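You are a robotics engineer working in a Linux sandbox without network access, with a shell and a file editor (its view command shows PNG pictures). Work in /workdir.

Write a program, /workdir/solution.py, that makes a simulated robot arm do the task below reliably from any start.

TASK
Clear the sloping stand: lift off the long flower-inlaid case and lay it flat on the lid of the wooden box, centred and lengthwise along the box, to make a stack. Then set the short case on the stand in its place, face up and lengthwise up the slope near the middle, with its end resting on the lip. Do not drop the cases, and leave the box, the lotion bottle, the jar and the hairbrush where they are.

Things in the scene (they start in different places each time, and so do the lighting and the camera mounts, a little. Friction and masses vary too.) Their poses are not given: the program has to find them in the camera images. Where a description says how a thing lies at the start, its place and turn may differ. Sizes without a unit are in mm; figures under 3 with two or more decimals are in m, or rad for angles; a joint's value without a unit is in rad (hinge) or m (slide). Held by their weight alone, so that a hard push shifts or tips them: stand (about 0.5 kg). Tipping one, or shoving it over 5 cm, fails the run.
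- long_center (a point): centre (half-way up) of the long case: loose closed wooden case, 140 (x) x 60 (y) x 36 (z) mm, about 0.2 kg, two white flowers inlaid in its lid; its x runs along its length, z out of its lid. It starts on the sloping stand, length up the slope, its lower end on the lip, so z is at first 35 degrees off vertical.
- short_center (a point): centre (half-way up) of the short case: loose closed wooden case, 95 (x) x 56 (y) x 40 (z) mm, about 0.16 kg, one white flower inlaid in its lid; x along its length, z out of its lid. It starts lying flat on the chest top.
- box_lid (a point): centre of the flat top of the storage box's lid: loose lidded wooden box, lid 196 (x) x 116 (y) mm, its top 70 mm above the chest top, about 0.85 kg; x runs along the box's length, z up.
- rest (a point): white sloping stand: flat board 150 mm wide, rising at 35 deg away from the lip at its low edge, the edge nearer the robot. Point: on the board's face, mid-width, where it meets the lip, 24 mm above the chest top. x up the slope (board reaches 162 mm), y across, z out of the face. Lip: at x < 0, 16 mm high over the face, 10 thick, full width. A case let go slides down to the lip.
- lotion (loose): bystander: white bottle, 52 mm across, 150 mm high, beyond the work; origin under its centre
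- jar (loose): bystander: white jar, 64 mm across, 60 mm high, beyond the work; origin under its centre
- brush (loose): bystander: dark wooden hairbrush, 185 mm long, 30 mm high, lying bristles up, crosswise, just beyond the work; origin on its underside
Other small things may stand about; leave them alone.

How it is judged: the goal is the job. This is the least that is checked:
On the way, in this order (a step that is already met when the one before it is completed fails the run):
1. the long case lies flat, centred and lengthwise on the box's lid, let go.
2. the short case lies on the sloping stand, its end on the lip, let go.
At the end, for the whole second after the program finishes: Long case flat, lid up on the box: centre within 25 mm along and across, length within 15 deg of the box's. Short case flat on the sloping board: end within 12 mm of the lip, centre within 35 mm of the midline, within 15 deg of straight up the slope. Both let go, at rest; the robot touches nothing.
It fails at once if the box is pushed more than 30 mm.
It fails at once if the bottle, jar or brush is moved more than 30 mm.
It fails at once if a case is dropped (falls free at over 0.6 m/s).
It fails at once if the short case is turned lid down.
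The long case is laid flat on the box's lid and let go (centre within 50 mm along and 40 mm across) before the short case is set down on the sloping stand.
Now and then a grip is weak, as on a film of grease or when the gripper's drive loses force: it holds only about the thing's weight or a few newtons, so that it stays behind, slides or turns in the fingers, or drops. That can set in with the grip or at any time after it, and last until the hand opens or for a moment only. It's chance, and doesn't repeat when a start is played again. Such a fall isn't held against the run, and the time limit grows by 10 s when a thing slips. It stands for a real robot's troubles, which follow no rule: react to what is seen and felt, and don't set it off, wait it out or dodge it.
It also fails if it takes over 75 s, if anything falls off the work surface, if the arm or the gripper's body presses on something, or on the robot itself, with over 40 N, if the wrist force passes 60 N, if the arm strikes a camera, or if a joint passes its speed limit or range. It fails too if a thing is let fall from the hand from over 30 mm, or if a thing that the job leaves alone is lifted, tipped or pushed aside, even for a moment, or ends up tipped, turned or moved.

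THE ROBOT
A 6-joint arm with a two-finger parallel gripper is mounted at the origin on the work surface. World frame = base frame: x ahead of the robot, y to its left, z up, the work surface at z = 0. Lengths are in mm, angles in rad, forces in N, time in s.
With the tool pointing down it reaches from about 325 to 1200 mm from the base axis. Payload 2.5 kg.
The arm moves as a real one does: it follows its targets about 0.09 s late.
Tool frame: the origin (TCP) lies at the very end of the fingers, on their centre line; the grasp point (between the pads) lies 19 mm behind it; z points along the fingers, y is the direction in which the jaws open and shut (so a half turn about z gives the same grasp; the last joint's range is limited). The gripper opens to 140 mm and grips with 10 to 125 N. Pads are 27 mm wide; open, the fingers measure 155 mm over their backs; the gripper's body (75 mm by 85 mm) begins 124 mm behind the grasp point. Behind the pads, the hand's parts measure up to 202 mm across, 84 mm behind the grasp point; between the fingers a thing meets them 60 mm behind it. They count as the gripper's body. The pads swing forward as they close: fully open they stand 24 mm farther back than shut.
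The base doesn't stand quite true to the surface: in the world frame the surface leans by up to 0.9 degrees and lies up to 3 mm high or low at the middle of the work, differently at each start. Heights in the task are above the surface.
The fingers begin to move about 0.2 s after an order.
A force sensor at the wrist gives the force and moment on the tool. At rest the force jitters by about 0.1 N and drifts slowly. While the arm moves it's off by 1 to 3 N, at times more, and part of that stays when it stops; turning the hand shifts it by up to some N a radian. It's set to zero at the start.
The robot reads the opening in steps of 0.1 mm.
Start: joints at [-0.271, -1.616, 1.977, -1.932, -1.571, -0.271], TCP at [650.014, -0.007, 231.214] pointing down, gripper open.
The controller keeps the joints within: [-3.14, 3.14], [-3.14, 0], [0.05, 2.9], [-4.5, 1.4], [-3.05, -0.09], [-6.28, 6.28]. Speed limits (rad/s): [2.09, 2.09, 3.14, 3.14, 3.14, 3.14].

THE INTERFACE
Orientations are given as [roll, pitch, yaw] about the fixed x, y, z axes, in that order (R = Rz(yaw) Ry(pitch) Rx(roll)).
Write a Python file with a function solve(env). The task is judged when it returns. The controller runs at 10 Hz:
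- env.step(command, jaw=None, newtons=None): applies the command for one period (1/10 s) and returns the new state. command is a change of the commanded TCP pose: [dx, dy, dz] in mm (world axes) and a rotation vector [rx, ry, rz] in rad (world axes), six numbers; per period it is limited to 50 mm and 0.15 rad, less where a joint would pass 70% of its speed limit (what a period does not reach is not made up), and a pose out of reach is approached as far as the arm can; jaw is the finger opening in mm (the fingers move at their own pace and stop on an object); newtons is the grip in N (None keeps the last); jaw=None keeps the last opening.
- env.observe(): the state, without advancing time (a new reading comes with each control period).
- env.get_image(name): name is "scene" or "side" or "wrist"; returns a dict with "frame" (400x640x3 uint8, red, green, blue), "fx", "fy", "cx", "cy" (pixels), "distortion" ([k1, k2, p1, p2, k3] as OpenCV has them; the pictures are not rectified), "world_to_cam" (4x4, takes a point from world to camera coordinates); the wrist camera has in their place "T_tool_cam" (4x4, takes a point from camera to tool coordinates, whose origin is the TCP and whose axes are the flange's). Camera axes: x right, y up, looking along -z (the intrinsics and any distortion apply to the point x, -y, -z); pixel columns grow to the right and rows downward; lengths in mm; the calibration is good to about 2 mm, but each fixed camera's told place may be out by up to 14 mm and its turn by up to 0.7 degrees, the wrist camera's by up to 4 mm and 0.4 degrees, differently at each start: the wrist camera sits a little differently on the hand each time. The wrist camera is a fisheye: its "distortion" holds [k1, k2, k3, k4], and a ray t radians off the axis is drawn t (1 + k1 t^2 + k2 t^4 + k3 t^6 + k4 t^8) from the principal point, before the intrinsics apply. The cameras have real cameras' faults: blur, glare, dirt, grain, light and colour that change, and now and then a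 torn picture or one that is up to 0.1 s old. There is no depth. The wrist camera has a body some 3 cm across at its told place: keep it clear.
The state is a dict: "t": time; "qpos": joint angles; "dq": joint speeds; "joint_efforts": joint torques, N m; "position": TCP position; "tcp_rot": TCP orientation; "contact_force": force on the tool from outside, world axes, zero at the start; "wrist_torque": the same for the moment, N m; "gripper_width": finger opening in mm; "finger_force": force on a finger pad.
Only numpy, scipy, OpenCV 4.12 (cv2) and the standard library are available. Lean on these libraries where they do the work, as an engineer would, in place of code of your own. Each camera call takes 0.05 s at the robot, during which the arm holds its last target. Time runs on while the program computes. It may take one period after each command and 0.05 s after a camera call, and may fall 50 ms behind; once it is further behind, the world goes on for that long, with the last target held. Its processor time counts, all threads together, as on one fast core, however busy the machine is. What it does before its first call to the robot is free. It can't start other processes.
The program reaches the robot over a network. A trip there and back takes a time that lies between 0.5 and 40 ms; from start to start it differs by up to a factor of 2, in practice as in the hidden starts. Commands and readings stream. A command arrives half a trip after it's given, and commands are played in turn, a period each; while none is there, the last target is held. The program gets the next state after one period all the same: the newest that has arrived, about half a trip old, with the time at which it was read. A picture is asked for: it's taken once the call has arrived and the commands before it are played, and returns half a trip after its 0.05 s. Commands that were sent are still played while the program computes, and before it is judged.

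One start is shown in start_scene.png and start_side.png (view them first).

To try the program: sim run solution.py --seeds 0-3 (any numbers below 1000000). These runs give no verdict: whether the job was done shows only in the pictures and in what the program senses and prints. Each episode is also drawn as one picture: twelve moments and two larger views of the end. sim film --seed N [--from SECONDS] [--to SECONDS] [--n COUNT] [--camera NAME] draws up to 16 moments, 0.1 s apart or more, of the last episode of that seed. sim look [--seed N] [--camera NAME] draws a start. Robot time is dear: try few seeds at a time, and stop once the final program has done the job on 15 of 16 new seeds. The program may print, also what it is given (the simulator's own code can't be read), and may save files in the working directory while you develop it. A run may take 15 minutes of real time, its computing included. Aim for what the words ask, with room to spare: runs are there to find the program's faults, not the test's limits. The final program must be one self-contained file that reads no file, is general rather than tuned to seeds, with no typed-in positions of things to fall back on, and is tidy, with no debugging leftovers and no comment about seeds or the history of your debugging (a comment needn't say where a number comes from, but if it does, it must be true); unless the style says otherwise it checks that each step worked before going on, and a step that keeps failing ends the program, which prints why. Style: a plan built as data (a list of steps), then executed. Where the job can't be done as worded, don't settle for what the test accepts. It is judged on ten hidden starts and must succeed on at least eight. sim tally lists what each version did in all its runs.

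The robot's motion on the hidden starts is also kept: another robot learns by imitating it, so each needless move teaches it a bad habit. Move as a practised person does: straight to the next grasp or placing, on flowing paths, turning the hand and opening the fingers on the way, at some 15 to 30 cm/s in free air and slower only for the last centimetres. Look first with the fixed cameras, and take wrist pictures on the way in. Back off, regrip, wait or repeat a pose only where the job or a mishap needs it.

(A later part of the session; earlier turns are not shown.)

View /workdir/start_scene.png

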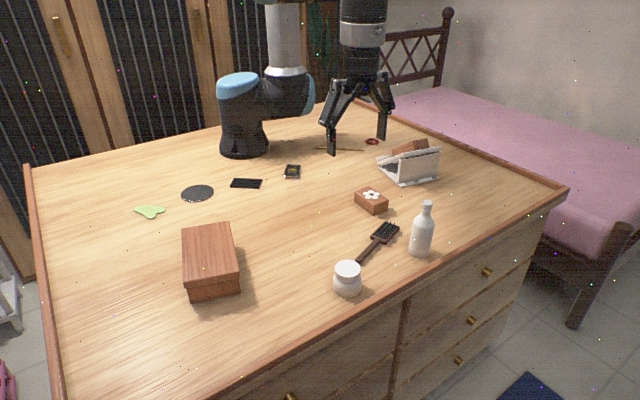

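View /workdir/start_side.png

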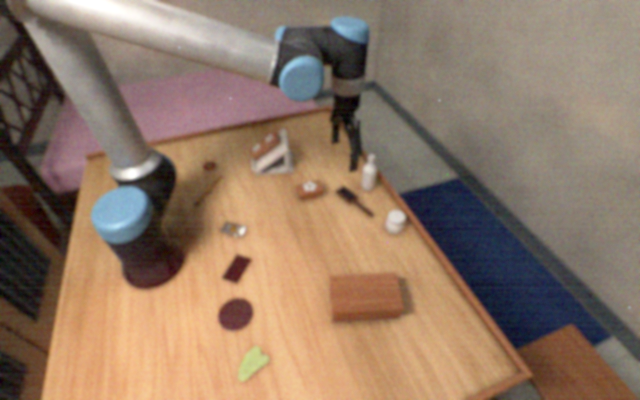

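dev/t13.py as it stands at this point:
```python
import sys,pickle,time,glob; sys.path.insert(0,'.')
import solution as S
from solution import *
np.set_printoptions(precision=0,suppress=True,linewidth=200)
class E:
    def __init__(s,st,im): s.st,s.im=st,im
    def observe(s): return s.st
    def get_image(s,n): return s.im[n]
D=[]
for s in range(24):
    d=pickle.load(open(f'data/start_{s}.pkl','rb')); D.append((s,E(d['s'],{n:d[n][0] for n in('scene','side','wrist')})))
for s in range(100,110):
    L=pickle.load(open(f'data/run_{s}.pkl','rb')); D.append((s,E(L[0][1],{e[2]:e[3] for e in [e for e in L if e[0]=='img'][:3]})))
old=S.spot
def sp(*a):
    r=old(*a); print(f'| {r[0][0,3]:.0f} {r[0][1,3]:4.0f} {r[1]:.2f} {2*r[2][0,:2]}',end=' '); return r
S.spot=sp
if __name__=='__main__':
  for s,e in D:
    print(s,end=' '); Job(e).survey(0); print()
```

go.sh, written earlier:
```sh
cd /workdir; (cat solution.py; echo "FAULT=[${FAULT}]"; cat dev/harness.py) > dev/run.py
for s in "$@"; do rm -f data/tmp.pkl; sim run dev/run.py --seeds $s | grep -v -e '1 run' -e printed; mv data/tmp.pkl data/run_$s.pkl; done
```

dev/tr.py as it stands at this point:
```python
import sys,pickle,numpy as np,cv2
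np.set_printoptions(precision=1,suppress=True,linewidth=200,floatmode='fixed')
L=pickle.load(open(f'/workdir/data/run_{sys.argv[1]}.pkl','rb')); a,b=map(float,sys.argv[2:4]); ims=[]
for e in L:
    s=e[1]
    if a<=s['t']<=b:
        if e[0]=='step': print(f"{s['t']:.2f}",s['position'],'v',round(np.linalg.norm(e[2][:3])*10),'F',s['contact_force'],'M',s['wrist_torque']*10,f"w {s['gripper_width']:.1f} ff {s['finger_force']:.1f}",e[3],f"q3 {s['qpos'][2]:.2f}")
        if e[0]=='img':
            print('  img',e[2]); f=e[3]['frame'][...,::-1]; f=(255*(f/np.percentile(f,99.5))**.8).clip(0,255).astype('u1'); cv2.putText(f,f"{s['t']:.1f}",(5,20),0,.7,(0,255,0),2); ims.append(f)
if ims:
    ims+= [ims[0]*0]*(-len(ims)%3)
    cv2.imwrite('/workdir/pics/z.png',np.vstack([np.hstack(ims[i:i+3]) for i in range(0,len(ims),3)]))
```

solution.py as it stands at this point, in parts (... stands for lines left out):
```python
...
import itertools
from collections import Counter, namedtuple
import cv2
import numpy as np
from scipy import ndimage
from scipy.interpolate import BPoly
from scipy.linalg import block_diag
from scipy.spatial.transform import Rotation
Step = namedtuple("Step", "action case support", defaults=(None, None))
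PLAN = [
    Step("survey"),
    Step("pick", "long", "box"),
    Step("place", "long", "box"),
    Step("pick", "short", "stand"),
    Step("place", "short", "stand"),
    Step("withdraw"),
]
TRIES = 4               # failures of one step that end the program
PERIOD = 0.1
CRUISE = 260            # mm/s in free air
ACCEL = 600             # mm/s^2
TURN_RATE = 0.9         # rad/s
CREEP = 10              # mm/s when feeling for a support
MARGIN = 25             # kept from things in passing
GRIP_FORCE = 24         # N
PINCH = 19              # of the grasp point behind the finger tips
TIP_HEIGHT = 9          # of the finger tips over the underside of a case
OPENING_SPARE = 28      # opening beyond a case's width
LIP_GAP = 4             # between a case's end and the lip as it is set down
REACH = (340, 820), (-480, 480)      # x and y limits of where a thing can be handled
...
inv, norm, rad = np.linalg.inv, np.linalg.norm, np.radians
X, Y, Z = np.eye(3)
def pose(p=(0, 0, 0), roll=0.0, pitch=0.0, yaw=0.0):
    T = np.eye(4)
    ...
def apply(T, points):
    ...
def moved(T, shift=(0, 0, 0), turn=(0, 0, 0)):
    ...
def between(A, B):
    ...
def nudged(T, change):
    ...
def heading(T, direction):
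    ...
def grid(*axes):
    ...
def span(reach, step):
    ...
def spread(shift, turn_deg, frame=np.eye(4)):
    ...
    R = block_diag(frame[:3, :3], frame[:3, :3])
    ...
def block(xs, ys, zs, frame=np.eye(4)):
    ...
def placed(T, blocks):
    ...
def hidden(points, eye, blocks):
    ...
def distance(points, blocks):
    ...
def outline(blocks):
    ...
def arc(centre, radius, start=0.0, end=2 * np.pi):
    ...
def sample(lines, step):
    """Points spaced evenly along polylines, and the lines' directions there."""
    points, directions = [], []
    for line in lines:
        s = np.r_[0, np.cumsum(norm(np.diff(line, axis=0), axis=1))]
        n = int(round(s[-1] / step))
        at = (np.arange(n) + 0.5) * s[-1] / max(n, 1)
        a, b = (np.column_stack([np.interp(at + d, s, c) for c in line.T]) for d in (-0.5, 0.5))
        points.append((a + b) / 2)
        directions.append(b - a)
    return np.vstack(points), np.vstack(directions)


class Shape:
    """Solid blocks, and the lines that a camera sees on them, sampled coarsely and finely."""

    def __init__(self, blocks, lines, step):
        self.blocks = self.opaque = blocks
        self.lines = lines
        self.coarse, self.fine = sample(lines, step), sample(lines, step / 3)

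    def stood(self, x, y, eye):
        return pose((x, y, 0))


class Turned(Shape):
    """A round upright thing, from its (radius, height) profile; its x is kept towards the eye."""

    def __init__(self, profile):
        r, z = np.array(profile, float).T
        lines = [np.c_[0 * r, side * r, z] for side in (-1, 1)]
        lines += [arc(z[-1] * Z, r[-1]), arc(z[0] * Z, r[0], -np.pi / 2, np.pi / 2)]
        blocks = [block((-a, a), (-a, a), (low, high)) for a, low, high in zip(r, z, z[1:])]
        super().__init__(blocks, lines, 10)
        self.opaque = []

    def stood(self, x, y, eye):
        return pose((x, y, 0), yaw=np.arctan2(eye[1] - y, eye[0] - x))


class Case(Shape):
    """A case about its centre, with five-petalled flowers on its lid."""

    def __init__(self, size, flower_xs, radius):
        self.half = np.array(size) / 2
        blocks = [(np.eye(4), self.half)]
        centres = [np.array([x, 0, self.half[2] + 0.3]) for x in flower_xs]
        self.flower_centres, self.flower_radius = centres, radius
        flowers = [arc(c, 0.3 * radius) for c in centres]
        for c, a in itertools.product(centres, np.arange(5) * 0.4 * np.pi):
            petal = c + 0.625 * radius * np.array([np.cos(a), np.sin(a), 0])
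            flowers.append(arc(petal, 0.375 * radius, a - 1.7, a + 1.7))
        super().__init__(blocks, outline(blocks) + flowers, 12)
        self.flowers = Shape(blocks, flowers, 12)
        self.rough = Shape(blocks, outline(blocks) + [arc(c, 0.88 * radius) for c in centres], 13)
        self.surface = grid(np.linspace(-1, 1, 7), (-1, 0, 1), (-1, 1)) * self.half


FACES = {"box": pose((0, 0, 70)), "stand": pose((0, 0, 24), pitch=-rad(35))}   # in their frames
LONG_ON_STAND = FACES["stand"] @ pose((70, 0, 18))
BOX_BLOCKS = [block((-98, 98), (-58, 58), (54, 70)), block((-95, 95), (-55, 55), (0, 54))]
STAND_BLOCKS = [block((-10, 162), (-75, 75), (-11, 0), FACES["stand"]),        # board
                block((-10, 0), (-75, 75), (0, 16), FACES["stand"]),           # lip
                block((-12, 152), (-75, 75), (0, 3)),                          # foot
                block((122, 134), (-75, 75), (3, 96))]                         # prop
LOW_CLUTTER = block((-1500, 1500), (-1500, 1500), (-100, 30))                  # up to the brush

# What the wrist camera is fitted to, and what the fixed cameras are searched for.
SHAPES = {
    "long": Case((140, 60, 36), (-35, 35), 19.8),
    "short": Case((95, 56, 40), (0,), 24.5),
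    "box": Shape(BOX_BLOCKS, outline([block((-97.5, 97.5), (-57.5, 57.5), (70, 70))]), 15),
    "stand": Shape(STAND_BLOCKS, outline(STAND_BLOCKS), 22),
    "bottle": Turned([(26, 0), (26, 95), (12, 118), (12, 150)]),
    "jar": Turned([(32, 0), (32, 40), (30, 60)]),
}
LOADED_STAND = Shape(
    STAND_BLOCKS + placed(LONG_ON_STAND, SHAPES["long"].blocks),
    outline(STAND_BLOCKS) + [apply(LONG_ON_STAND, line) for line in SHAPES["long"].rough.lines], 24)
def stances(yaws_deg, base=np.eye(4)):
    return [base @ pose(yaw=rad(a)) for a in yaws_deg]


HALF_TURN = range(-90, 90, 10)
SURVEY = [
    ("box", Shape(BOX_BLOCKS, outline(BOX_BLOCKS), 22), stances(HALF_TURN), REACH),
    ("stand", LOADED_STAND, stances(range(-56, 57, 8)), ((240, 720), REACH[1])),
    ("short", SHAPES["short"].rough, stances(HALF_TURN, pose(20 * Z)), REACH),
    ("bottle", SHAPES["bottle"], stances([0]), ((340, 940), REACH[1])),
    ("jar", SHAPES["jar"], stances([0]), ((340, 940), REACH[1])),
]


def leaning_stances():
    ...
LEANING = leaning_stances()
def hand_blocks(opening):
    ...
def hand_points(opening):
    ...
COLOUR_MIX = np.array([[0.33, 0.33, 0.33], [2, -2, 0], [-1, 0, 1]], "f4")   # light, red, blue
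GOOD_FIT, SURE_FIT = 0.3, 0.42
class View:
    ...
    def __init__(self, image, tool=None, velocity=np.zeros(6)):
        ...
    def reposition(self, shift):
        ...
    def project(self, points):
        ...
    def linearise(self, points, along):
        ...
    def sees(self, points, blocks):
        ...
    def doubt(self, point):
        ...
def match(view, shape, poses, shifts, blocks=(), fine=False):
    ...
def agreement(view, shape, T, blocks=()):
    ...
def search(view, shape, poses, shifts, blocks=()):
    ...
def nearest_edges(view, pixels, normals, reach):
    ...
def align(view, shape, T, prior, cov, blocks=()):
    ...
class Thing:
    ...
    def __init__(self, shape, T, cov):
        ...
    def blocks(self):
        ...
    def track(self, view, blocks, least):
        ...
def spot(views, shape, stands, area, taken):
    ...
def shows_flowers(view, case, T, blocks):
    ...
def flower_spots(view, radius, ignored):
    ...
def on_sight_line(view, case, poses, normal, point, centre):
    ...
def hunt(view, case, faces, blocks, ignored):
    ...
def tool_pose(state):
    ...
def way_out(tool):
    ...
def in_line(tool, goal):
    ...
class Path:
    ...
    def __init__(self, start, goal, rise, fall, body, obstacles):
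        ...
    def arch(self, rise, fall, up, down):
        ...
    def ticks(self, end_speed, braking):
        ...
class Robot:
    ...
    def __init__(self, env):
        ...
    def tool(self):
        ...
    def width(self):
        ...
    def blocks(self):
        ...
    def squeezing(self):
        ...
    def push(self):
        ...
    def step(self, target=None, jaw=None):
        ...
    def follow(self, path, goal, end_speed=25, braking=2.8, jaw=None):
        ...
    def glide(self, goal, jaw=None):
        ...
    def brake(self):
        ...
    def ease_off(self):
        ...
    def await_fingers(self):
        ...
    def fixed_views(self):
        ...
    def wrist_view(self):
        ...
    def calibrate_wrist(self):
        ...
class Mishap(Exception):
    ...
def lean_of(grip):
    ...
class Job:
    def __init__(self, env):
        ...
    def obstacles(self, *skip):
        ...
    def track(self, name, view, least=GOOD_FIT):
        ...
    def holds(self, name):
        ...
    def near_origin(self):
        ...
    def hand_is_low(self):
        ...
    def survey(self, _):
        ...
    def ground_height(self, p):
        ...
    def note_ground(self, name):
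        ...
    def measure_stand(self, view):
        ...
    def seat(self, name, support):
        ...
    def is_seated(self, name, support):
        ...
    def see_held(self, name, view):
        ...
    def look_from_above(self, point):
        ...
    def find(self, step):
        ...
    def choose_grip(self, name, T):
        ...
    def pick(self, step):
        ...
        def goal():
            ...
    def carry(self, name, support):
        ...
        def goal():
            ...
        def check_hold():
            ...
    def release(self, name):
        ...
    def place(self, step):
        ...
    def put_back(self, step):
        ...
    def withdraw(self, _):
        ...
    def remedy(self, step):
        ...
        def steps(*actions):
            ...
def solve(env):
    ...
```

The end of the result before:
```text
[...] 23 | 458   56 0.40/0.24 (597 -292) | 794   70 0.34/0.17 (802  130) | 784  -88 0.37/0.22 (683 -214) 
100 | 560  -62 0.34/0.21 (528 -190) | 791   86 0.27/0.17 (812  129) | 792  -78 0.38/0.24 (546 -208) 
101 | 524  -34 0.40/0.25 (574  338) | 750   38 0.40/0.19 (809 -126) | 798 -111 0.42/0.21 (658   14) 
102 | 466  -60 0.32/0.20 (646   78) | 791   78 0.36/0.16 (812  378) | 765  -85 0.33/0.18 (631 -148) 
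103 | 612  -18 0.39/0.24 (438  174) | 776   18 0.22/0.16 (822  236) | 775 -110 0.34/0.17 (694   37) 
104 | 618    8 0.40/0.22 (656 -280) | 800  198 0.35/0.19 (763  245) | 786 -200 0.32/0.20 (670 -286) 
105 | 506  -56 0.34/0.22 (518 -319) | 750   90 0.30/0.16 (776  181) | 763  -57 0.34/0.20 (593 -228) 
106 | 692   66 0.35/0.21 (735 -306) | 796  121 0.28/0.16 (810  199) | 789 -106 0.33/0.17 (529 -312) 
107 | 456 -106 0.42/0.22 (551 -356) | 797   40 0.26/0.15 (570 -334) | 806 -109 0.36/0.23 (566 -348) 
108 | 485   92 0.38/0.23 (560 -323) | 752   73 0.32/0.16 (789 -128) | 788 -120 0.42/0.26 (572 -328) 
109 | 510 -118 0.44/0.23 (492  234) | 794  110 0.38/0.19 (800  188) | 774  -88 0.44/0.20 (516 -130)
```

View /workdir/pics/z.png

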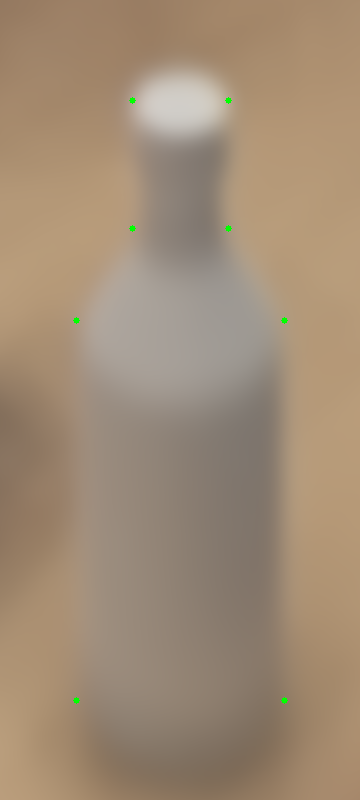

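```bash
cd /workdir; f(){ grep -vE 'spot|track (box|stand|short|long)' | sed 's/(forces.*limit)//'; }; FAULT="(1,6,1.2,1),(3,5,1.0,1)" bash dev/go.sh 103 | f; FAULT="(1,26,4,2),(3,18,4,2)" bash dev/go.sh 106 | f;  FAULT="(1,12,4,2),(3,9,4,2)" bash dev/go.sh 17 | f
```

```text
seed 103: ran (29.26 s, 1.45 s of it while the program computed)
  peaks : {'wrist_N': 11.82, 'joint_speed': 0.32}
    0.1 grip 15 [-4.9 -0.  -8.4] 88.0
    4.2 INJECT
    place: the grip on the long case has gone weak; recovering
    4.9 held long shifted [0.14, 0.61, 0.63] [-6.6  1.1 17. ][178.3  14.1  -0.1]
    5.8 held long firm [0.59] [-6.6  1.1 17. ][178.3  14.1  -0.1]
    6.7 held long firm [0.59] [-6.6  1.1 17. ][178.3  14.1  -0.1]
    8.2 touch [-2.8 -0.4  9.5] [0.2 0.  0.4]
    8.9 SEATED long False [-14.  416.3 -14. ][ -1.1 -34.2  16.5]
    8.9 grip 15 [-4.9 -0.  -8.4] 88.0
    11.0 held long firm [0.59] [ 2.3  0.  -9.3][179.9  14.9  -0.1]
    12.8 held long firm [0.44] [ 2.3  0.  -9.3][179.9  14.9  -0.1]
    13.2 held long firm [0.41] [ 2.3  0.  -9.3][179.9  14.9  -0.1]
    14.4 touch [0.5 0.7 4.8] [ 0.  -0.  -1.8]
    14.9 SEATED long True [-0.1 -0.4 -0.2][ 0.   0.9 -0.2]
    14.9 grip 15 [ -4.9  -0.  -10.4] 84.0
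    18.2 INJECT
    place: the grip on the short case has gone weak; recovering
    18.9 held short shifted [0.04, 0.47, 0.43] [6.1 0.7 8.6][179.   16.7   0.1]
    19.1 held short firm [0.47] [6.1 0.7 8.6][179.   16.7   0.1]
    20.4 touch [-0.9  0.4  6.7] [ 0.   0.  -0.8]
    21.2 SEATED short False [  77.1 -274.4 -118.3][-24.1  25.  -44.7]
    21.2 grip 15 [ -4.9  -0.  -10.4] 84.0
    23.0 held short firm [0.44] [  2.1   0.  -11.4][179.8  15.2   0.1]
    24.6 held short firm [0.51] [  2.1   0.  -11.4][179.8  15.2   0.1]
    25.0 held short firm [0.51] [  2.1   0.  -11.4][179.8  15.2   0.1]
    26.6 touch [-1.7 -0.7  4.7] [ 0.1 -0.  -5.7]
    27.1 SEATED short True [-5.9 -0.  -3.8][ 0.2 -0.5  0.1]
    Done: the long case is on the box and the short case on the stand
seed 103 drawn, picture: /workdir/pics/film_55_103.png
seed 106: ran (31.37 s, 2.06 s of it while the program computed)
  peaks : {'wrist_N': 6.89, 'joint_speed': 0.41}
    0.1 grip 15 [-4.9 -0.  -8.4] 88.0
    4.4 held long firm [0.46] [ 1.4 -0.  -8.5][179.8  14.7   0.1]
    6.1 INJECT
    place: the long case slipped out of the fingers; recovering
    9.3 HUNT [ 620.5 -236.7   80.3][  0.1   1.3 -24.3] [0.5, 0.57, 0.57, 0.31, 0.14, 0.5, 0.56, 0.23, 0.03, 0.54, 0.55, 0.55, 0.19, 0.07, 0.18, 0.09, 0.24, 0.13, 0.08, 0.11, 0.16, 0.21, 0.21, 0.3, 0.2, 0.25, 0.21, 0.28, 0.09, 0.1, 0.23, 0.31, 0.51, 0.57, 0.4, 0.48, 0.51, 0.56, 0.26, -0.01, 0.54, 0.55, 0.55, 0.22, 0.04, 0.22, 0.05, 0.21, 0.06, 0.12, 0.06, 0.24, 0.08, 0.2, 0.06, 0.21, 0.06, 0.1, 0.03, 0.02, 0.0, 0.0, 0.0, 0.0, 0.0, 0.0, 0.0, 0.0, 0.0, 0.0, 0.0, 0.0, 0.0, 0.0, 0.0]
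    9.3 SEATED long False [-18.1  13.8  -4.1][ 0.   1.5 -5.1]
    9.3 grip 15 [-4.9 -0.  -8.4] 88.0
    13.1 held long firm [0.49] [ 1.4  0.  -9.1][-179.9   15.     0.1]
    13.5 held long firm [0.44] [ 1.4  0.  -9.1][-179.9   15.     0.1]
    14.6 touch [0.6 0.6 6.8] [ 0.1 -0.  -0.8]
    15.1 SEATED long True [-1.2  0.4 -2. ][ 0.5  1.9 -0. ]
    15.1 grip 0 [  0.  -0. -11.] 84.0
    19.1 held short firm [0.46] [  0.4  -0.  -11. ][179.9   0.    0.1]
    19.9 INJECT
    place: the short case slipped out of the fingers; recovering
    23.7 HUNT [463.8 230.   62.8][-12.2 -33.6  20.9] [0.47, 0.42, 0.42, 0.47, 0.42, 0.28, 0.21, 0.16, 0.14, 0.47, 0.45, 0.45, 0.2, 0.11, 0.2, 0.11, 0.17, 0.03, 0.11, 0.1, 0.11, 0.04, 0.12, 0.06, 0.11, 0.07, 0.04, 0.14, 0.11, 0.09, 0.24, 0.01, 0.16, 0.02, 0.23, 0.02, 0.17, 0.01]
    23.7 SEATED short False [-2.  -6.2 -4.2][ 1.  -0.9 19.3]
    23.7 grip 15 [ -4.9  -0.  -10.4] 84.0
    27.1 held short firm [0.49] [  2.9  -0.  -11.9][179.8  14.9  -0.2]
    27.5 held short firm [0.48] [  2.9  -0.  -11.9][179.8  14.9  -0.2]
    28.7 touch [-2.7 -0.6  5.3] [-0.1 -0.  -2. ]
    29.2 SEATED short True [-5.1  0.1 -1.7][-1.3 -0.6 -0. ]
    Done: the long case is on the box and the short case on the stand
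seed 106 drawn, picture: /workdir/pics/film_56_106.png
seed 17: ran (30.38 s, 2.02 s of it while the program computed)
  peaks : {'wrist_N': 8.11, 'joint_speed': 0.32}
    0.1 grip 15 [-4.9 -0.  -8.4] 88.0
    4.9 held long firm [0.51] [ 1.5  0.  -8.4][179.7  14.6  -0.4]
    5.2 INJECT
    place: the long case slipped out of the fingers; recovering
    8.5 HUNT [ 560.7 -231.    13.5][-0.   0.1 -9. ] [0.14, 0.05, 0.1, 0.05, 0.16, -0.0, 0.13, 0.27, 0.24, 0.05, 0.41, 0.54, 0.54, 0.26, 0.29, 0.41, 0.56, 0.56, 0.26, 0.3, 0.41, 0.54, 0.33, 0.42, 0.41, 0.56, 0.56, 0.21, 0.12, 0.19, 0.17, 0.19, 0.06, 0.15, 0.29, 0.18, 0.18, 0.16, 0.01, 0.17, 0.19, 0.11, 0.05, 0.18, 0.1, 0.18, 0.02, 0.2, 0.01, 0.09, 0.09, 0.13, 0.02, 0.18, 0.06, 0.21, 0.03, 0.12, 0.04, -0.0, -0.02, 0.09, 0.02, -0.01, 0.03, 0.03, 0.04]
    8.5 SEATED long False [ -21.7 -518.3  -74.6][ -0.    0.1 -16. ]
    8.5 grip 0 [ 0. -0. -9.] 78.0
    12.1 held long firm [0.48] [-0.2 -0.  -8.8][179.9  -0.6  -0.1]
    14.5 held long firm [0.42] [-0.2 -0.  -8.8][179.9  -0.6  -0.1]
    14.9 held long firm [0.42] [-0.2 -0.  -8.8][179.9  -0.6  -0.1]
    15.8 touch [ 0.2 -0.4  4.2] [-0. -0.  0.]
    16.3 SEATED long True [ 1.  -0.6  3.3][ 1.4  0.5 -0.5]
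    16.3 grip 15 [ -4.9  -0.  -10.4] 84.0
    20.0 INJECT
    20.1 held short firm [0.37] [ 1.8  0.  -9.7][-179.8   15.6    1.5]
    place: the grip on the short case has gone weak; recovering
    21.4 SEATED short False [-79.4 384.7  -3.5][-22.6  26.1 -43.1]
    21.4 grip 15 [ -4.9  -0.  -10.4] 84.0
    24.0 held short firm [0.38] [  1.7   0.  -11.1][-179.5   14.9    0.1]
    25.8 held short firm [0.47] [  1.7   0.  -11.1][-179.5   14.9    0.1]
    26.2 held short firm [0.45] [  1.7   0.  -11.1][-179.5   14.9    0.1]
    27.7 touch [-2.1  0.6  5.2] [ 0.  -0.  -4.9]
    28.2 SEATED short True [-5.3 -0.8 -2.2][-1.5 -0.7 -0.1]
    Done: the long case is on the box and the short case on the stand
seed 17 drawn, picture: /workdir/pics/film_57_17.png
```

View /workdir/pics/film_56_106.png

```bash
cd /workdir; sed -n '/^class Job/,$p' solution.py; awk 'length>100{print FILENAME": "FNR": "length}' solution.py; wc -l solution.py
```

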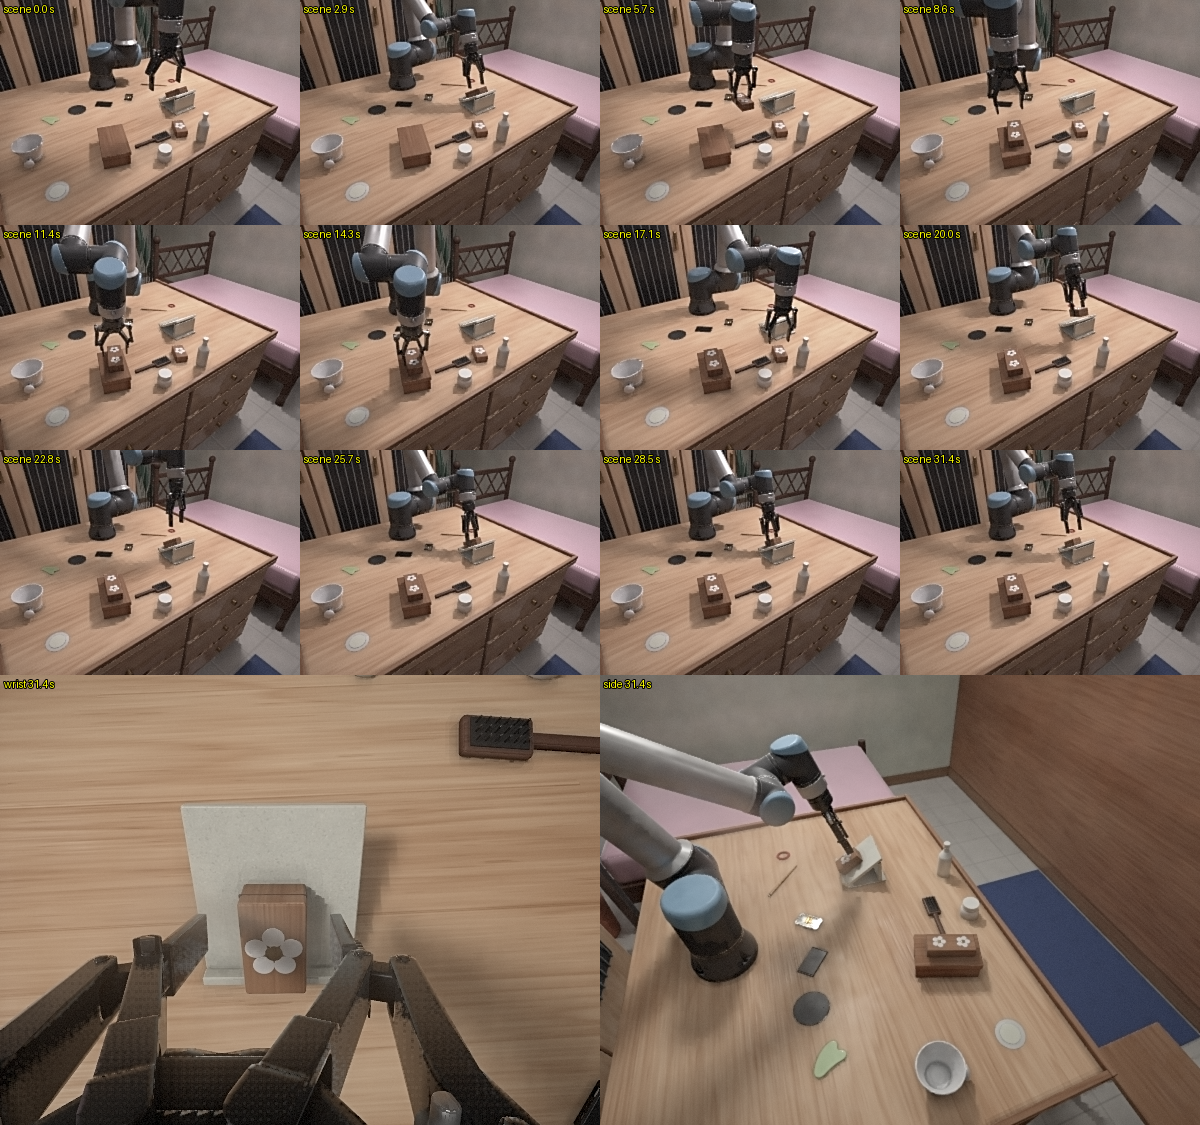

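```text
class Job:
    def __init__(self, env):
        self.robot = Robot(env)
        self.things = {}
        self.ground = {}        # points on the chest top, under things that were measured closely
        self.seated = set()     # cases that lie where they belong
        self.grip = None        # the tool's pose in the frame of the case that it holds
        self.origin = None      # where the case being handled last lay

    def obstacles(self, *skip):
        return [b for name, thing in self.things.items() if name not in skip for b in thing.blocks]

    def track(self, name, view, least=GOOD_FIT):
        blocks = self.robot.blocks + self.obstacles(name, "bottle", "jar")
        return self.things[name].track(view, blocks, least)

    def holds(self, name):
        return self.grip is not None and abs(self.robot.width - 2 * SHAPES[name].half[1]) < 6

    def near_origin(self):
        return norm(self.robot.tool[:2, 3] - self.origin[:2, 3]) < 60

    def hand_is_low(self):
        """Whether the finger tips are down among things."""
        return distance(self.robot.tool[:3, 3], self.obstacles() + [LOW_CLUTTER]) < 15

    # ---- knowing where things are

    def survey(self, _):
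        """Find everything with the fixed cameras."""
        views = self.robot.fixed_views()
        self.robot.calibrate_wrist()
        self.things = {}
        for name, shape, stands, area in SURVEY:
            T, score, disagreement = spot(views, shape, stands, area, self.obstacles())
            needed = not isinstance(shape, Turned)
            if needed and score < 0.27 and len(views) == 2:
                views += self.robot.fixed_views()
                T, score, disagreement = spot(views, shape, stands, area, self.obstacles())
            if needed and score < 0.18:
                raise Mishap(f"the fixed cameras do not show the {name}")
            if name in FACES:       # the big things bring the cameras into line for the small ones
                for view, offset in zip(views, disagreement):
                    view.reposition(-offset / (len(self.things) + 1))
            self.things[name] = Thing(SHAPES[name], T, spread((8, 8, 3.5), (0.5, 0.5, 4)))
        self.things["long"] = Thing(SHAPES["long"], self.things["stand"].T @ LONG_ON_STAND,
                                    spread((10, 15, 4), (0.6, 0.6, 4)))

    def ground_height(self, p):
        """Height of the slightly leaning chest top at p, and its variance."""
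        known = list(self.ground.values())
        rows = np.array([[1, q[0] - np.mean(REACH[0]), q[1]] for q in [p, *known]])
        cov = rows @ np.diag([2.5, 0.008, 0.008]) ** 2 @ rows.T
        gain = np.linalg.solve(cov[1:, 1:] + 1.5 ** 2 * np.eye(len(known)), cov[1:, 0])
        return gain @ [q[2] for q in known], cov[0, 0] - gain @ cov[1:, 0]

    def note_ground(self, name):
        """Take the chest top's height from this thing and pass it on to those not yet measured."""
        if name in self.ground:
            return
        self.ground[name] = self.things[name].T[:3, 3].copy()
        for other, lift in (("box", 0), ("short", SHAPES["short"].half[2])):
            thing = self.things[other]
            if other not in self.ground:
                height, variance = self.ground_height(thing.T[:3, 3])
                thing.T[2, 3] = height + lift
                thing.cov[2, :] = thing.cov[:, 2] = 0
                thing.cov[2, 2] = variance

    def measure_stand(self, view):
        """The long case starts flush on the lip, so it gives all but the stand's midline."""
        stand = self.things["stand"]
        stand.T = heading(self.things["long"].T, stand.T[:3, 0]) @ inv(LONG_ON_STAND)
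        stand.cov = spread((1, 14, 1), 0.5, stand.T)
        self.track("stand", view)
        self.note_ground("stand")

    def seat(self, name, support):
        """Where the case is to be set down; without a support, where it was picked up."""
        if support is None:
            return self.origin
        half = SHAPES[name].half
        along = half[0] + LIP_GAP if support == "stand" else 0
        return self.things[support].T @ FACES[support] @ pose((along, 0, half[2]))

    def is_seated(self, name, support):
        seat = self.seat(name, support)
        error = between(np.eye(4), heading(inv(seat) @ self.things[name].T, X))
        if support == "stand":
            error[0] += LIP_GAP
        limits = [8 if support == "stand" else 14, 16, 12, rad(8), rad(8), rad(8)]
        return bool((np.abs(error) < limits).all())

    def see_held(self, name, view):
        """Check how the case sits in the fingers: "firm", "shifted" or "unclear"."""
        case, blocks, axes = self.things[name], self.robot.blocks, view.tool[:3, :3]
        case.T = expected = view.tool @ inv(self.grip)
        T, _ = align(view, case.shape, expected, expected, spread(1, 0.5), blocks)
        firm = agreement(view, case.shape, T, blocks)
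        if firm > SURE_FIT:
            return "firm"
        poses = [moved(expected, sag * axes[:, 2], turn * axes[:, 1])
                 for sag, turn in grid(np.arange(-8, 41, 8), span(rad(72), rad(8)))]
        T = search(view, case.shape, poses, grid(span(30, 2), span(2, 2), [0]) @ axes.T, blocks)
        for _ in range(2):
            T, _ = align(view, case.shape, T, T, spread((8, 2, 8), (1.5, 8, 1.5), view.tool), blocks)
        change = between(expected, T)
        if ((norm(change[:3]) > 4 or norm(change[3:]) > rad(5))
                and agreement(view, case.shape, T, blocks) > max(GOOD_FIT, firm + 0.08)
                and shows_flowers(view, case.shape, T, blocks)):
            case.T, self.grip = T, inv(T) @ view.tool
            return "shifted"
        return "firm" if firm > GOOD_FIT else "unclear"

    def look_from_above(self, point):
        robot = self.robot
        if self.hand_is_low():
            robot.glide(moved(robot.target, 60 * way_out(robot.target)))
        above = point[:2] * max(1, 400 / norm(point[:2]))
        robot.glide(pose((*above, 210), np.pi, 0, np.arctan2(above[1], above[0]) / 2))
        robot.step(jaw=140)
        robot.await_fingers()
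        return robot.wrist_view()

    def find(self, step):
        """After a mishap, open the hand and find the case: where it last lay, or where it fell."""
        robot, name = self.robot, step.case
        case, self.grip = self.things[name], None
        lost_at = case.T[:3, 3]
        robot.step(jaw=max(robot.width, 2 * case.shape.half[1] + OPENING_SPARE))
        robot.await_fingers()
        view = robot.wrist_view()
        case.T, case.cov = self.origin, spread((12, 12, 4), (2, 2, 6))
        if not (self.track(name, view) and shows_flowers(view, case.shape, case.T, robot.blocks)):
            view = self.look_from_above(lost_at)
            faces = [(pose(self.ground_height(lost_at)[0] * Z), [LOW_CLUTTER])]
            faces += [(self.things[s].T @ face, self.things[s].blocks) for s, face in FACES.items()]
            done = [b for other in self.seated for b in self.things[other].blocks]
            found = hunt(view, case.shape, faces, robot.blocks, done)
            if found is None:
                flat = stances(HALF_TURN, pose(case.shape.half[2] * Z))
                case.T = spot(robot.fixed_views(), case.shape.rough, flat, REACH,
                              self.obstacles(name))[0]
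                raise Mishap(f"the {name} case is not to be seen lying lid up")
            self.things[name] = found
        for other in ("stand", "box", "short"):
            if other != name:
                self.things[other].cov += spread((6, 6, 0), (0, 0, 3))
                self.track(other, view, SURE_FIT)
        if self.is_seated(name, step.support):
            self.seated.add(name)

    # ---- picking up

    def choose_grip(self, name, T):
        """The tool's pose on the case at T, and the opening, that best clear the neighbours.

        The hand leans a little on the case, which shares the slope between picking and placing
        and keeps the elbow from folding tight at a stand close to the base.
        """
        half = SHAPES[name].half
        underside = apply(T, -half * Z)
        obstacles = [b for b in self.obstacles(name) if distance(underside, [b]) > 12]
        options = []
        for lean, along, spare in itertools.product((15, 0, 28), (0, -10, 10), (OPENING_SPARE, 18)):
            pinch = pose((along, 0, TIP_HEIGHT + PINCH - half[2]), np.pi, rad(lean))
            grip, opening = pinch @ pose(PINCH * Z), 2 * half[1] + spare
            tool = T @ grip
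            descent = np.arange(0, 81, 20)[:, None, None] * way_out(tool)
            gap = distance(apply(tool, hand_points(opening)) + descent, obstacles).min()
            steep = max(np.degrees(np.arccos(min(-tool[2, 2], 1))) - 36, 0)
            merit = min(gap, 16) - abs(lean - 15) / 8 - abs(along) / 5 + spare / 5 - steep / 2
            options.append((merit, grip, opening))
        return max(options, key=lambda option: option[0])[1:]

    def pick(self, step):
        robot, name = self.robot, step.case
        case = self.things[name]
        forward = heading(case.T, X)[:3, 0].copy()
        grip, opening = self.choose_grip(name, heading(case.T, forward))

        def goal():
            return heading(case.T, forward) @ grip

        self.origin = case.T
        rise, fall = (0, 0) if in_line(robot.target, goal()) else (35 * self.hand_is_low(), 65)
        path = Path(robot.target, goal(), rise, fall, hand_points(opening),
                    self.obstacles() + [LOW_CLUTTER])
        marks = [110, 64]
        for left in robot.follow(path, goal, jaw=opening):
            if norm(robot.push) > (8 if left < 50 else 14):
                robot.ease_off()
                raise Mishap(f"the hand met something on its way to the {name} case")
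            if marks and left < marks[0]:
                marks = [mark for mark in marks if mark <= left]
                if not self.track(name, robot.wrist_view()) and not marks:
                    robot.step()
                    robot.step()
                    if not self.track(name, robot.wrist_view()):
                        raise Mishap(f"the wrist camera does not show the {name} case")
        robot.step(jaw=0)
        view = robot.wrist_view()
        case.cov += spread(2, 0.5)
        self.track(name, view)
        if "stand" not in self.ground:
            self.measure_stand(view)
        robot.await_fingers()
        held = inv(robot.tool) @ case.T
        held[1, 3] = 0
        self.grip, self.origin = inv(held), case.T
        if not self.holds(name) or not robot.squeezing:
            raise Mishap(f"the fingers have no firm hold of the {name} case")

    # ---- setting down

    def carry(self, name, support):
        """Take the held case to its seat and lower it until it is felt to touch."""
        robot, case = self.robot, self.things[name]
        lean = lean_of(self.grip)
        # A case that hangs steeply is lowered until its support turns it flat in the fingers.
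        excess = 0 if support == "stand" else lean - np.clip(lean, rad(-30), rad(35))
        righting = pose(-PINCH * Z) @ pose(pitch=excess) @ pose(PINCH * Z)
        touch = 10 if excess else 3
        careful = excess or not support

        def goal():
            return moved(self.seat(name, support) @ end @ self.grip @ righting, 2 * Z)

        def check_hold():
            if not self.holds(name):
                case.T = robot.tool @ inv(self.grip)
                robot.brake()
                raise Mishap(f"the {name} case slipped out of the fingers")

        end = pose(yaw=0 if (self.seat(name, support) @ self.grip)[1, 1] < 0 else np.pi)
        body = np.vstack([hand_points(robot.width), apply(inv(self.grip), case.shape.surface)])
        rise, fall = (0, 0) if in_line(robot.target, goal()) and not support else (20, 45)
        path = Path(robot.target, goal(), rise, fall, body, self.obstacles(name) + [LOW_CLUTTER])
        marks = [path.s[-1] - 45, 46, 20] if path.s[-1] > 130 else [46, 20]
        for left in robot.follow(path, goal, CREEP, 0.8 if careful else 2.8):
            check_hold()
            if support and not robot.squeezing and self.near_origin():
                robot.brake()
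                raise Mishap(f"the grip on the {name} case has gone weak")
            if left < (15 if support else 40) and robot.push[2] > touch:
                return
            if norm(robot.push) > 9 + touch:
                robot.ease_off()
                raise Mishap(f"the {name} case met something on its way")
            if marks and left < marks[0]:
                marks = [mark for mark in marks if mark <= left]
                view = robot.wrist_view()
                if self.see_held(name, view) == "shifted" and not careful:
                    robot.brake()
                    raise Mishap(f"the {name} case has shifted in the fingers")
                if support and left < 50:
                    self.things[support].cov += spread(2.5, (0, 0, 1))   # trust the nearer picture
                    self.track(support, view)
        for _ in range(18):
            robot.step(moved(robot.target, -CREEP * PERIOD * Z))
            check_hold()
            if robot.push[2] > touch:
                return
        raise Mishap(f"the {name} case was not felt to touch down")

    def release(self, name):
        robot, case = self.robot, self.things[name]
        case.T, case.cov, self.grip = robot.tool @ inv(self.grip), spread(4, 3), None
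        self.origin = case.T
        robot.step(robot.tool, jaw=robot.width + OPENING_SPARE)
        robot.await_fingers()

    def place(self, step):
        name, support = step.case, step.support
        case, base = self.things[name], self.things[support]
        self.carry(name, support)
        self.release(name)
        height_error = case.T[2, 3] - self.seat(name, support)[2, 3]
        if support == "box" and abs(height_error) < 10:
            base.T[2, 3] += height_error
            self.note_ground("box")
        for _ in range(2):
            view = self.robot.wrist_view()
            base.cov += spread((3, 3, 0), (0, 0, 1))
            self.track(support, view)
            if self.track(name, view) and self.is_seated(name, support):
                self.seated.add(name)
                return
        raise Mishap(f"the {name} case does not lie as it should on the {support}")

    def put_back(self, step):
        self.carry(step.case, None)
        self.release(step.case)

    def withdraw(self, _):
        if self.hand_is_low():
            self.robot.glide(moved(self.robot.target, 80 * Z))

    # ---- when a step fails

    def remedy(self, step):
        """The steps that take the place of one that failed."""
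        def steps(*actions):
            return [step._replace(action=action) for action in actions]

        if step.action in ("survey", "find"):
            return [step]
        if step.action == "pick":
            return steps("find", "pick")
        self.robot.step()
        if not self.holds(step.case):
            return steps("find", "pick", "place") if step.action == "place" else []
        firm = self.see_held(step.case, self.robot.wrist_view()) == "firm"
        deep = self.grip[2, 3] < 4
        unsafe = self.near_origin() and not (firm and deep and self.robot.squeezing)
        awkward = step.support == "stand" and not rad(-8) < lean_of(self.grip) < rad(55)
        if step.action == "place" and (unsafe or awkward):
            return steps("put_back", "find", "pick", "place")
        return [step]


def solve(env):
    job, todo, failures = Job(env), list(PLAN), Counter()
    while todo:
        step = todo.pop(0)
        if step.case in job.seated:
            continue
        try:
            getattr(job, step.action)(step)
        except Mishap as mishap:
            failures[step] += 1
            if failures[step] >= TRIES:
                print(f"Stopped after {TRIES} failures of '{step.action}': {mishap}")
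                return
            print(f"{step.action}: {mishap}; recovering")
            todo[:0] = job.remedy(step)
    print("Done: the long case is on the box and the short case on the stand")
solution.py: 806: 101
1037 solution.py
```

```bash
cd /workdir; grep -E '^(def|class) |^    def ' solution.py | sed 's/(.*//' | sort | uniq -d; cat > dev/t15.py <<'E'
import sys; sys.path.insert(0,'dev')
from t13 import *
o=[]
for s,e in D:
    if s in (106,8,10,14,3,21,103,104):
        v=View(e.im['wrist'],tool_pose(e.st)); g=grid(np.arange(830,560,-.6),np.arange(200,-160,-.6),[15])
        im=cv2.remap(e.im['wrist']['frame'].astype('f4'),v.project(g).reshape(450,600,2).astype('f4'),None,2); im=(255*(im.clip(0)/np.percentile(im,99))**.6).clip(0,255).astype('u1')[...,::-1].copy()
        cv2.putText(im,str(s),(5,20),0,.7,(0,255,0),2); o.append(im)
L=pickle.load(open('data/run_106.pkl','rb')); e=[e for e in L if e[0]=='img' and 17.5<e[1]['t']<18.9][-1]; o.append(cv2.resize(e[3]['frame'][:,53:586,::-1],(600,450)))
cv2.imwrite('pics/z.png',np.vstack([np.hstack(o[i:i+3]) for i in (0,3,6)]))
E
python3 dev/t15.py
```

View /workdir/pics/z.png

```text
    def __init__
    def blocks
    def stood
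    def track
```

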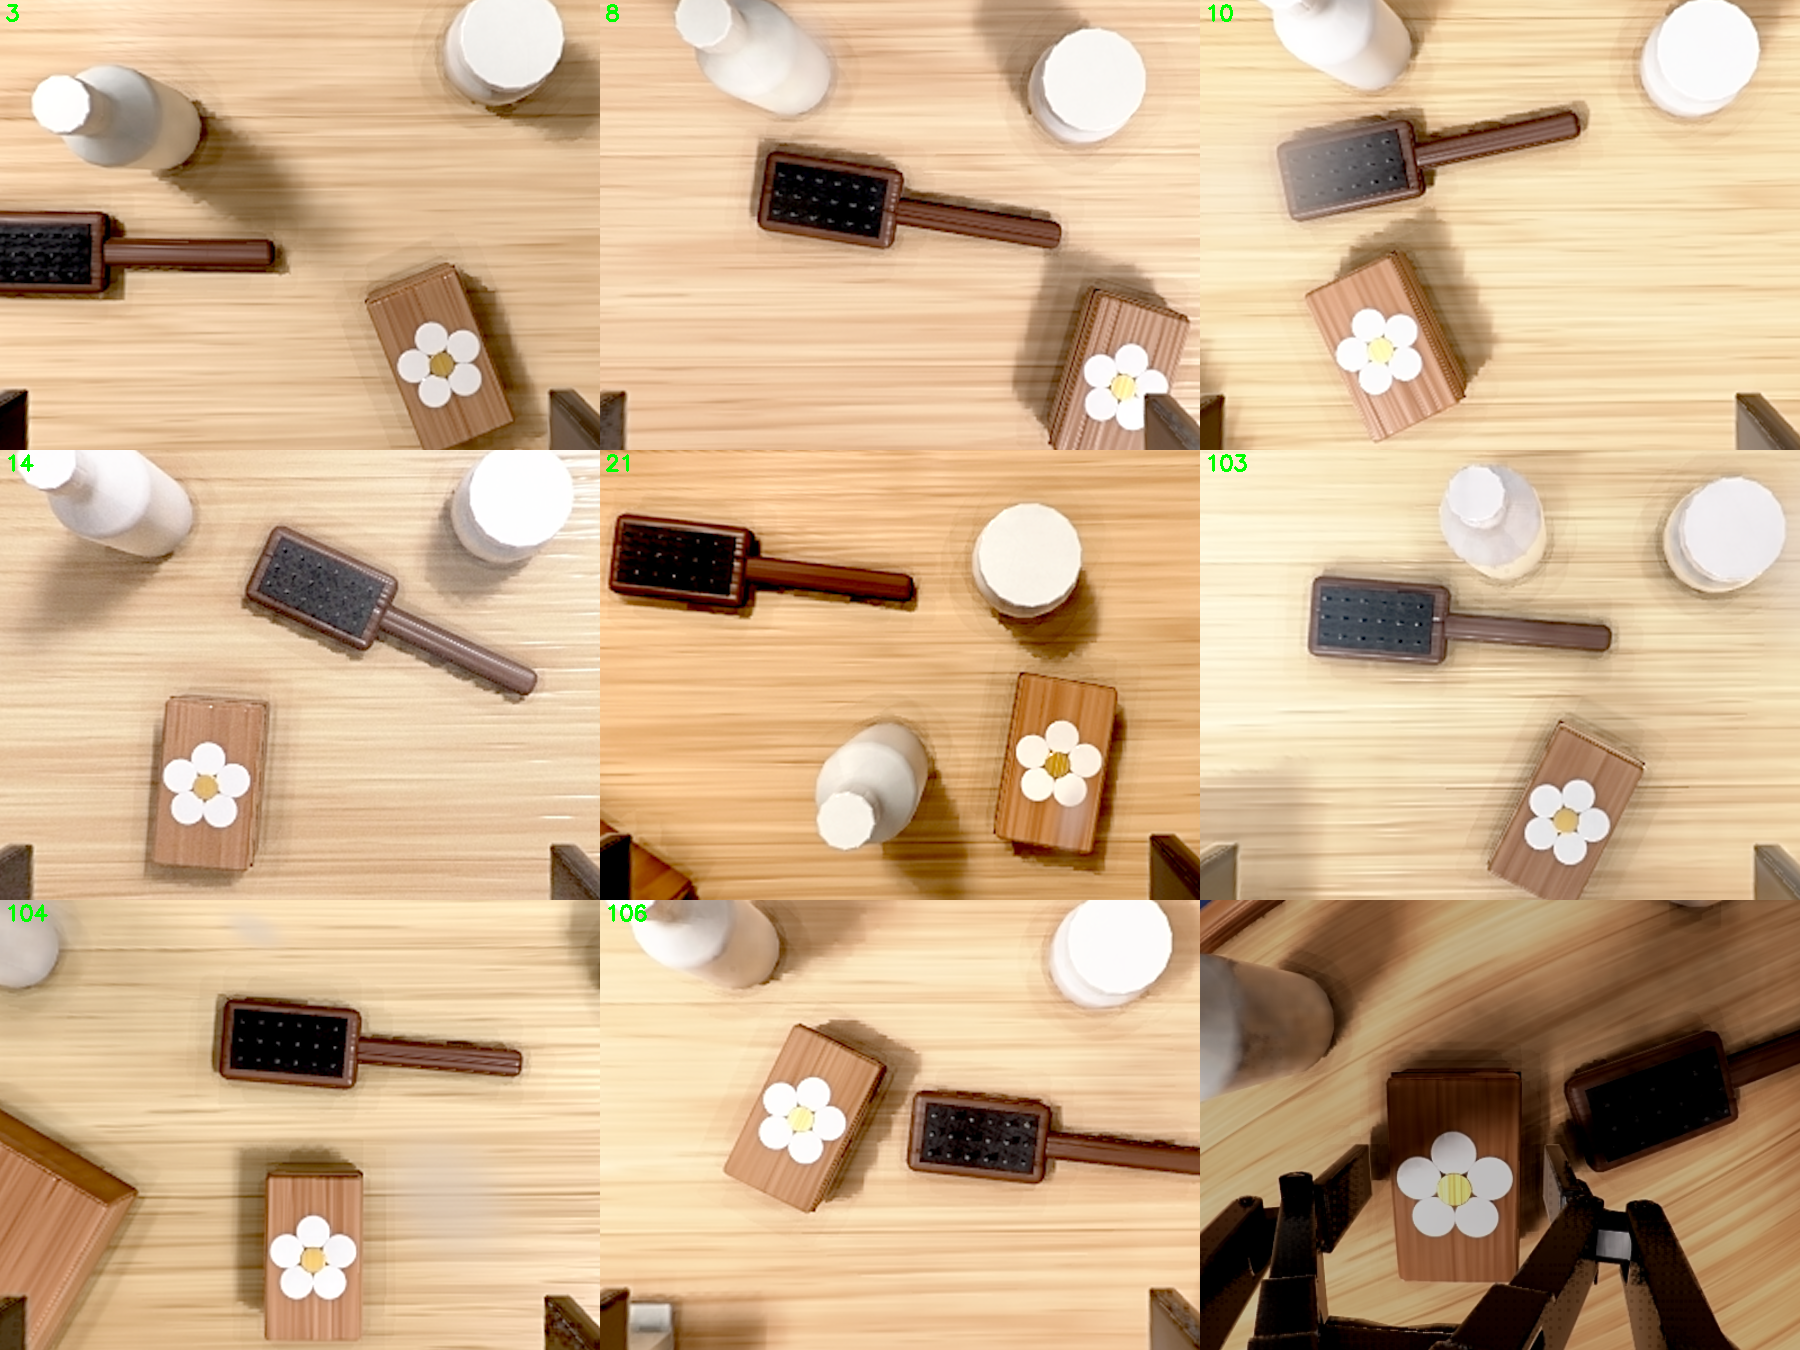

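```bash
cd /workdir; python3 - <<'E'
s=open('/workdir/solution.py').read()
def R(a,b):
    global s
    assert a in s,a
    s=s.replace(a,b)
R('''LOW_CLUTTER = block''','''BRUSH_BLOCKS = [block((-41, 41), (-25, 25), (0, 15)), block((41, 144), (-8, 8), (0, 13))]
BRISTLES = block((-33, 33), (-18, 18), (15, 30))
LOW_CLUTTER = block''')
R('''    "jar": Turned([(32, 0), (32, 40), (30, 60)]),
''','''    "jar": Turned([(32, 0), (32, 40), (30, 60)]),
    "brush": Shape(BRUSH_BLOCKS + [BRISTLES], outline(BRUSH_BLOCKS), 14),
''')
R('''stances([0]), ((340, 940), REACH[1])),
]''','''stances([0]), ((340, 940), REACH[1])),
    ("brush", SHAPES["brush"], stances([*range(-126, -53, 8), *range(54, 127, 8)]), REACH),
]
BYSTANDERS = "bottle", "jar", "brush"''')
R('self.obstacles(name, "bottle", "jar")','self.obstacles(name, *BYSTANDERS)')
R('not isinstance(shape, Turned)','name not in BYSTANDERS')
R('''        self.origin = None      # where''','''        self.opening = None     # of the fingers around that case
        self.origin = None      # where''')
R('grip, opening = self.choose_grip(name, heading(case.T, forward))','grip, self.opening = self.choose_grip(name, heading(case.T, forward))')
R('rise, fall, hand_points(opening),','rise, fall, hand_points(self.opening),')
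R('robot.follow(path, goal, jaw=opening)','robot.follow(path, goal, jaw=self.opening)')
R('jaw=robot.width + OPENING_SPARE','jaw=self.opening')
R('max(robot.width, 2 * case.shape.half[1] + OPENING_SPARE)','max(robot.width, self.opening)')
R('''        for _ in range(2):
            T, _ = align(view, case.shape, T, T, spread((8, 2, 8), (1.5, 8, 1.5), view.tool), blocks)''','''        loose = spread((8, 2, 8), (1.5, 8, 1.5), view.tool)
        for _ in range(2):
            T, _ = align(view, case.shape, T, T, loose, blocks)''')
R('''    def see_held(self, name, view):''','''    def see_held(self, name, view):''')
R('''        held[1, 3] = 0
''','''        held[1, 3] = 0          # the closing fingers centre it
''')
R('''        limits = [8 if''','''        limits = [8 if''')
R('''    def is_seated(self, name, support):
''','''    def is_seated(self, name, support):
        """Whether the case lies flat, square and centred, and on the stand against the lip."""
''')
R('''    def pick(self, step):
''','''    def pick(self, step):
        """Reach for the case, steering by wrist pictures on the way in, and close on it."""
''')
R('''    def place(self, step):
''','''    def place(self, step):
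        """Set the held case on its support, let go, and check how it lies."""
''')
R('''    def put_back(self, step):
''','''    def put_back(self, step):
        """Return a badly held case to where it was picked up."""
''')
open('/workdir/solution.py','w').write(s)
E
cat > dev/t16.py <<'E'
import sys; sys.path.insert(0,'dev')
from t13 import *
def sp(V,sh,st,ar,tk):
    r=old(V,sh,st,ar,tk)
    if sh is SHAPES['brush']: print(f'{r[0][0,3]:.0f} {r[0][1,3]:4.0f} {np.degrees(np.arctan2(r[0][1,0],r[0][0,0])):.0f} {r[1]:.2f}',end=' ')
    return r
S.spot=sp
for s,e in D:
    print(s,end=' '); j=Job(e); t=time.process_time(); j.survey(0); t=time.process_time()-t; line=''
    for n in ('long','short'):
        T=heading(j.things[n].T,X); g,o=j.choose_grip(n,T); ob=[b for b in j.obstacles(n) if distance(apply(T,-SHAPES[n].half*Z),[b])>12]
        line+=f' | lean {np.degrees(lean_of(g)):.0f} x {g[0,3]:.0f} open {o} gap {distance(apply(T@g,hand_points(o)),ob).min():.0f}'
    print(line,round(t,1))
print(j.ground_height(np.array([500,0,0.])))
E
export OMP_NUM_THREADS=1 OPENBLAS_NUM_THREADS=1; python3 dev/t16.py
```

```text
0 710   54 -98 0.34  | lean 15 x -5 open 88.0 gap 53 | lean 15 x -5 open 84.0 gap 97 0.9
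1 693   91 -98 0.35  | lean 15 x -5 open 88.0 gap 53 | lean 15 x -5 open 84.0 gap 93 0.9
2 720  105 -82 0.32  | lean 15 x -5 open 88.0 gap 53 | lean 15 x -5 open 84.0 gap 86 0.9
3 526 -426 64 0.26  | lean 15 x -5 open 88.0 gap 53 | lean 15 x -5 open 84.0 gap 85 0.9
4 670   32 -93 0.39  | lean 15 x -5 open 88.0 gap 53 | lean 15 x -5 open 84.0 gap 145 0.9
5 668   42 -78 0.36  | lean 15 x -5 open 88.0 gap 53 | lean 15 x -5 open 84.0 gap 104 0.9
6 732   87 -83 0.28  | lean 15 x -5 open 88.0 gap 53 | lean 15 x -5 open 84.0 gap 99 0.9
7 694   40 -89 0.36  | lean 15 x -5 open 88.0 gap 53 | lean 15 x -5 open 84.0 gap 61 0.9
8 722   44 -100 0.36  | lean 15 x -5 open 88.0 gap 53 | lean 15 x -5 open 84.0 gap 45 0.8
9 669  110 -81 0.32  | lean 15 x -5 open 88.0 gap 53 | lean 15 x -5 open 84.0 gap 128 0.9
10 632 -327 -108 0.28  | lean 15 x -5 open 88.0 gap 53 | lean 15 x -5 open 84.0 gap 45 0.9
11 664   11 -81 0.40  | lean 15 x -5 open 88.0 gap 53 | lean -0 x 0 open 84.0 gap 20 0.9
12 694   61 -71 0.34  | lean 15 x -5 open 88.0 gap 53 | lean 15 x -5 open 84.0 gap 142 0.8
13 680   60 -89 0.34  | lean 15 x -5 open 88.0 gap 53 | lean 15 x -5 open 84.0 gap 114 0.8
14 736   10 -113 0.35  | lean 15 x -5 open 88.0 gap 53 | lean 15 x -5 open 84.0 gap 59 0.8
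15 701   81 -88 0.41  | lean 15 x -5 open 88.0 gap 53 | lean 15 x -5 open 84.0 gap 113 0.8
16 700   35 -88 0.32  | lean 15 x -5 open 88.0 gap 53 | lean 15 x -5 open 84.0 gap 46 0.8
17 672   32 -98 0.41  | lean 15 x -5 open 88.0 gap 53 | lean 15 x -5 open 84.0 gap 99 0.8
18 677    8 -88 0.40  | lean 15 x -5 open 88.0 gap 53 | lean 15 x -5 open 84.0 gap 87 0.8
19 676   84 -89 0.41  | lean 15 x -5 open 88.0 gap 53 | lean 15 x -5 open 84.0 gap 60 0.9
20 703   35 -100 0.35  | lean 15 x -5 open 88.0 gap 53 | lean 15 x -5 open 84.0 gap 74 0.9
21 750  147 -97 0.33  | lean 15 x -5 open 88.0 gap 53 | lean 28 x -9 open 74.0 gap 16 0.9
22 692   56 -90 0.31  | lean 15 x -5 open 88.0 gap 53 | lean 15 x -5 open 84.0 gap 82 0.8
23 697   67 -99 0.38  | lean 15 x -5 open 88.0 gap 53 | lean 15 x -5 open 84.0 gap 69 0.8
100 712   44 -97 0.34  | lean 15 x -5 open 88.0 gap 53 | lean 15 x -5 open 84.0 gap 50 0.8
101 668   33 -96 0.41  | lean 15 x -5 open 88.0 gap 53 | lean 15 x -5 open 84.0 gap 96 0.8
102 660   91 -90 0.35  | lean 15 x -5 open 88.0 gap 53 | lean 15 x -5 open 74.0 gap 19 0.8
103 824  246 74 0.28  | lean 15 x -5 open 88.0 gap 53 | lean 15 x -5 open 84.0 gap 59 0.9
104 741   22 -96 0.42  | lean 15 x -5 open 88.0 gap 53 | lean 15 x -5 open 84.0 gap 32 0.9
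105 666   94 -104 0.36  | lean 15 x -5 open 88.0 gap 53 | lean 15 x -5 open 84.0 gap 68 0.8
106 678  -34 -96 0.38  | lean 15 x -5 open 88.0 gap 53 | lean 15 x -15 open 74.0 gap 17 0.8
107 682   44 -83 0.40  | lean 15 x -5 open 88.0 gap 53 | lean 15 x -5 open 84.0 gap 137 0.9
108 658   88 -90 0.37  | lean 15 x -5 open 88.0 gap 53 | lean 15 x -5 open 84.0 gap 86 0.9
109 696   76 -86 0.36  | lean 15 x -5 open 88.0 gap 53 | lean 15 x -5 open 84.0 gap 115 0.8
(np.float64(0.0), np.float64(6.6596))
```

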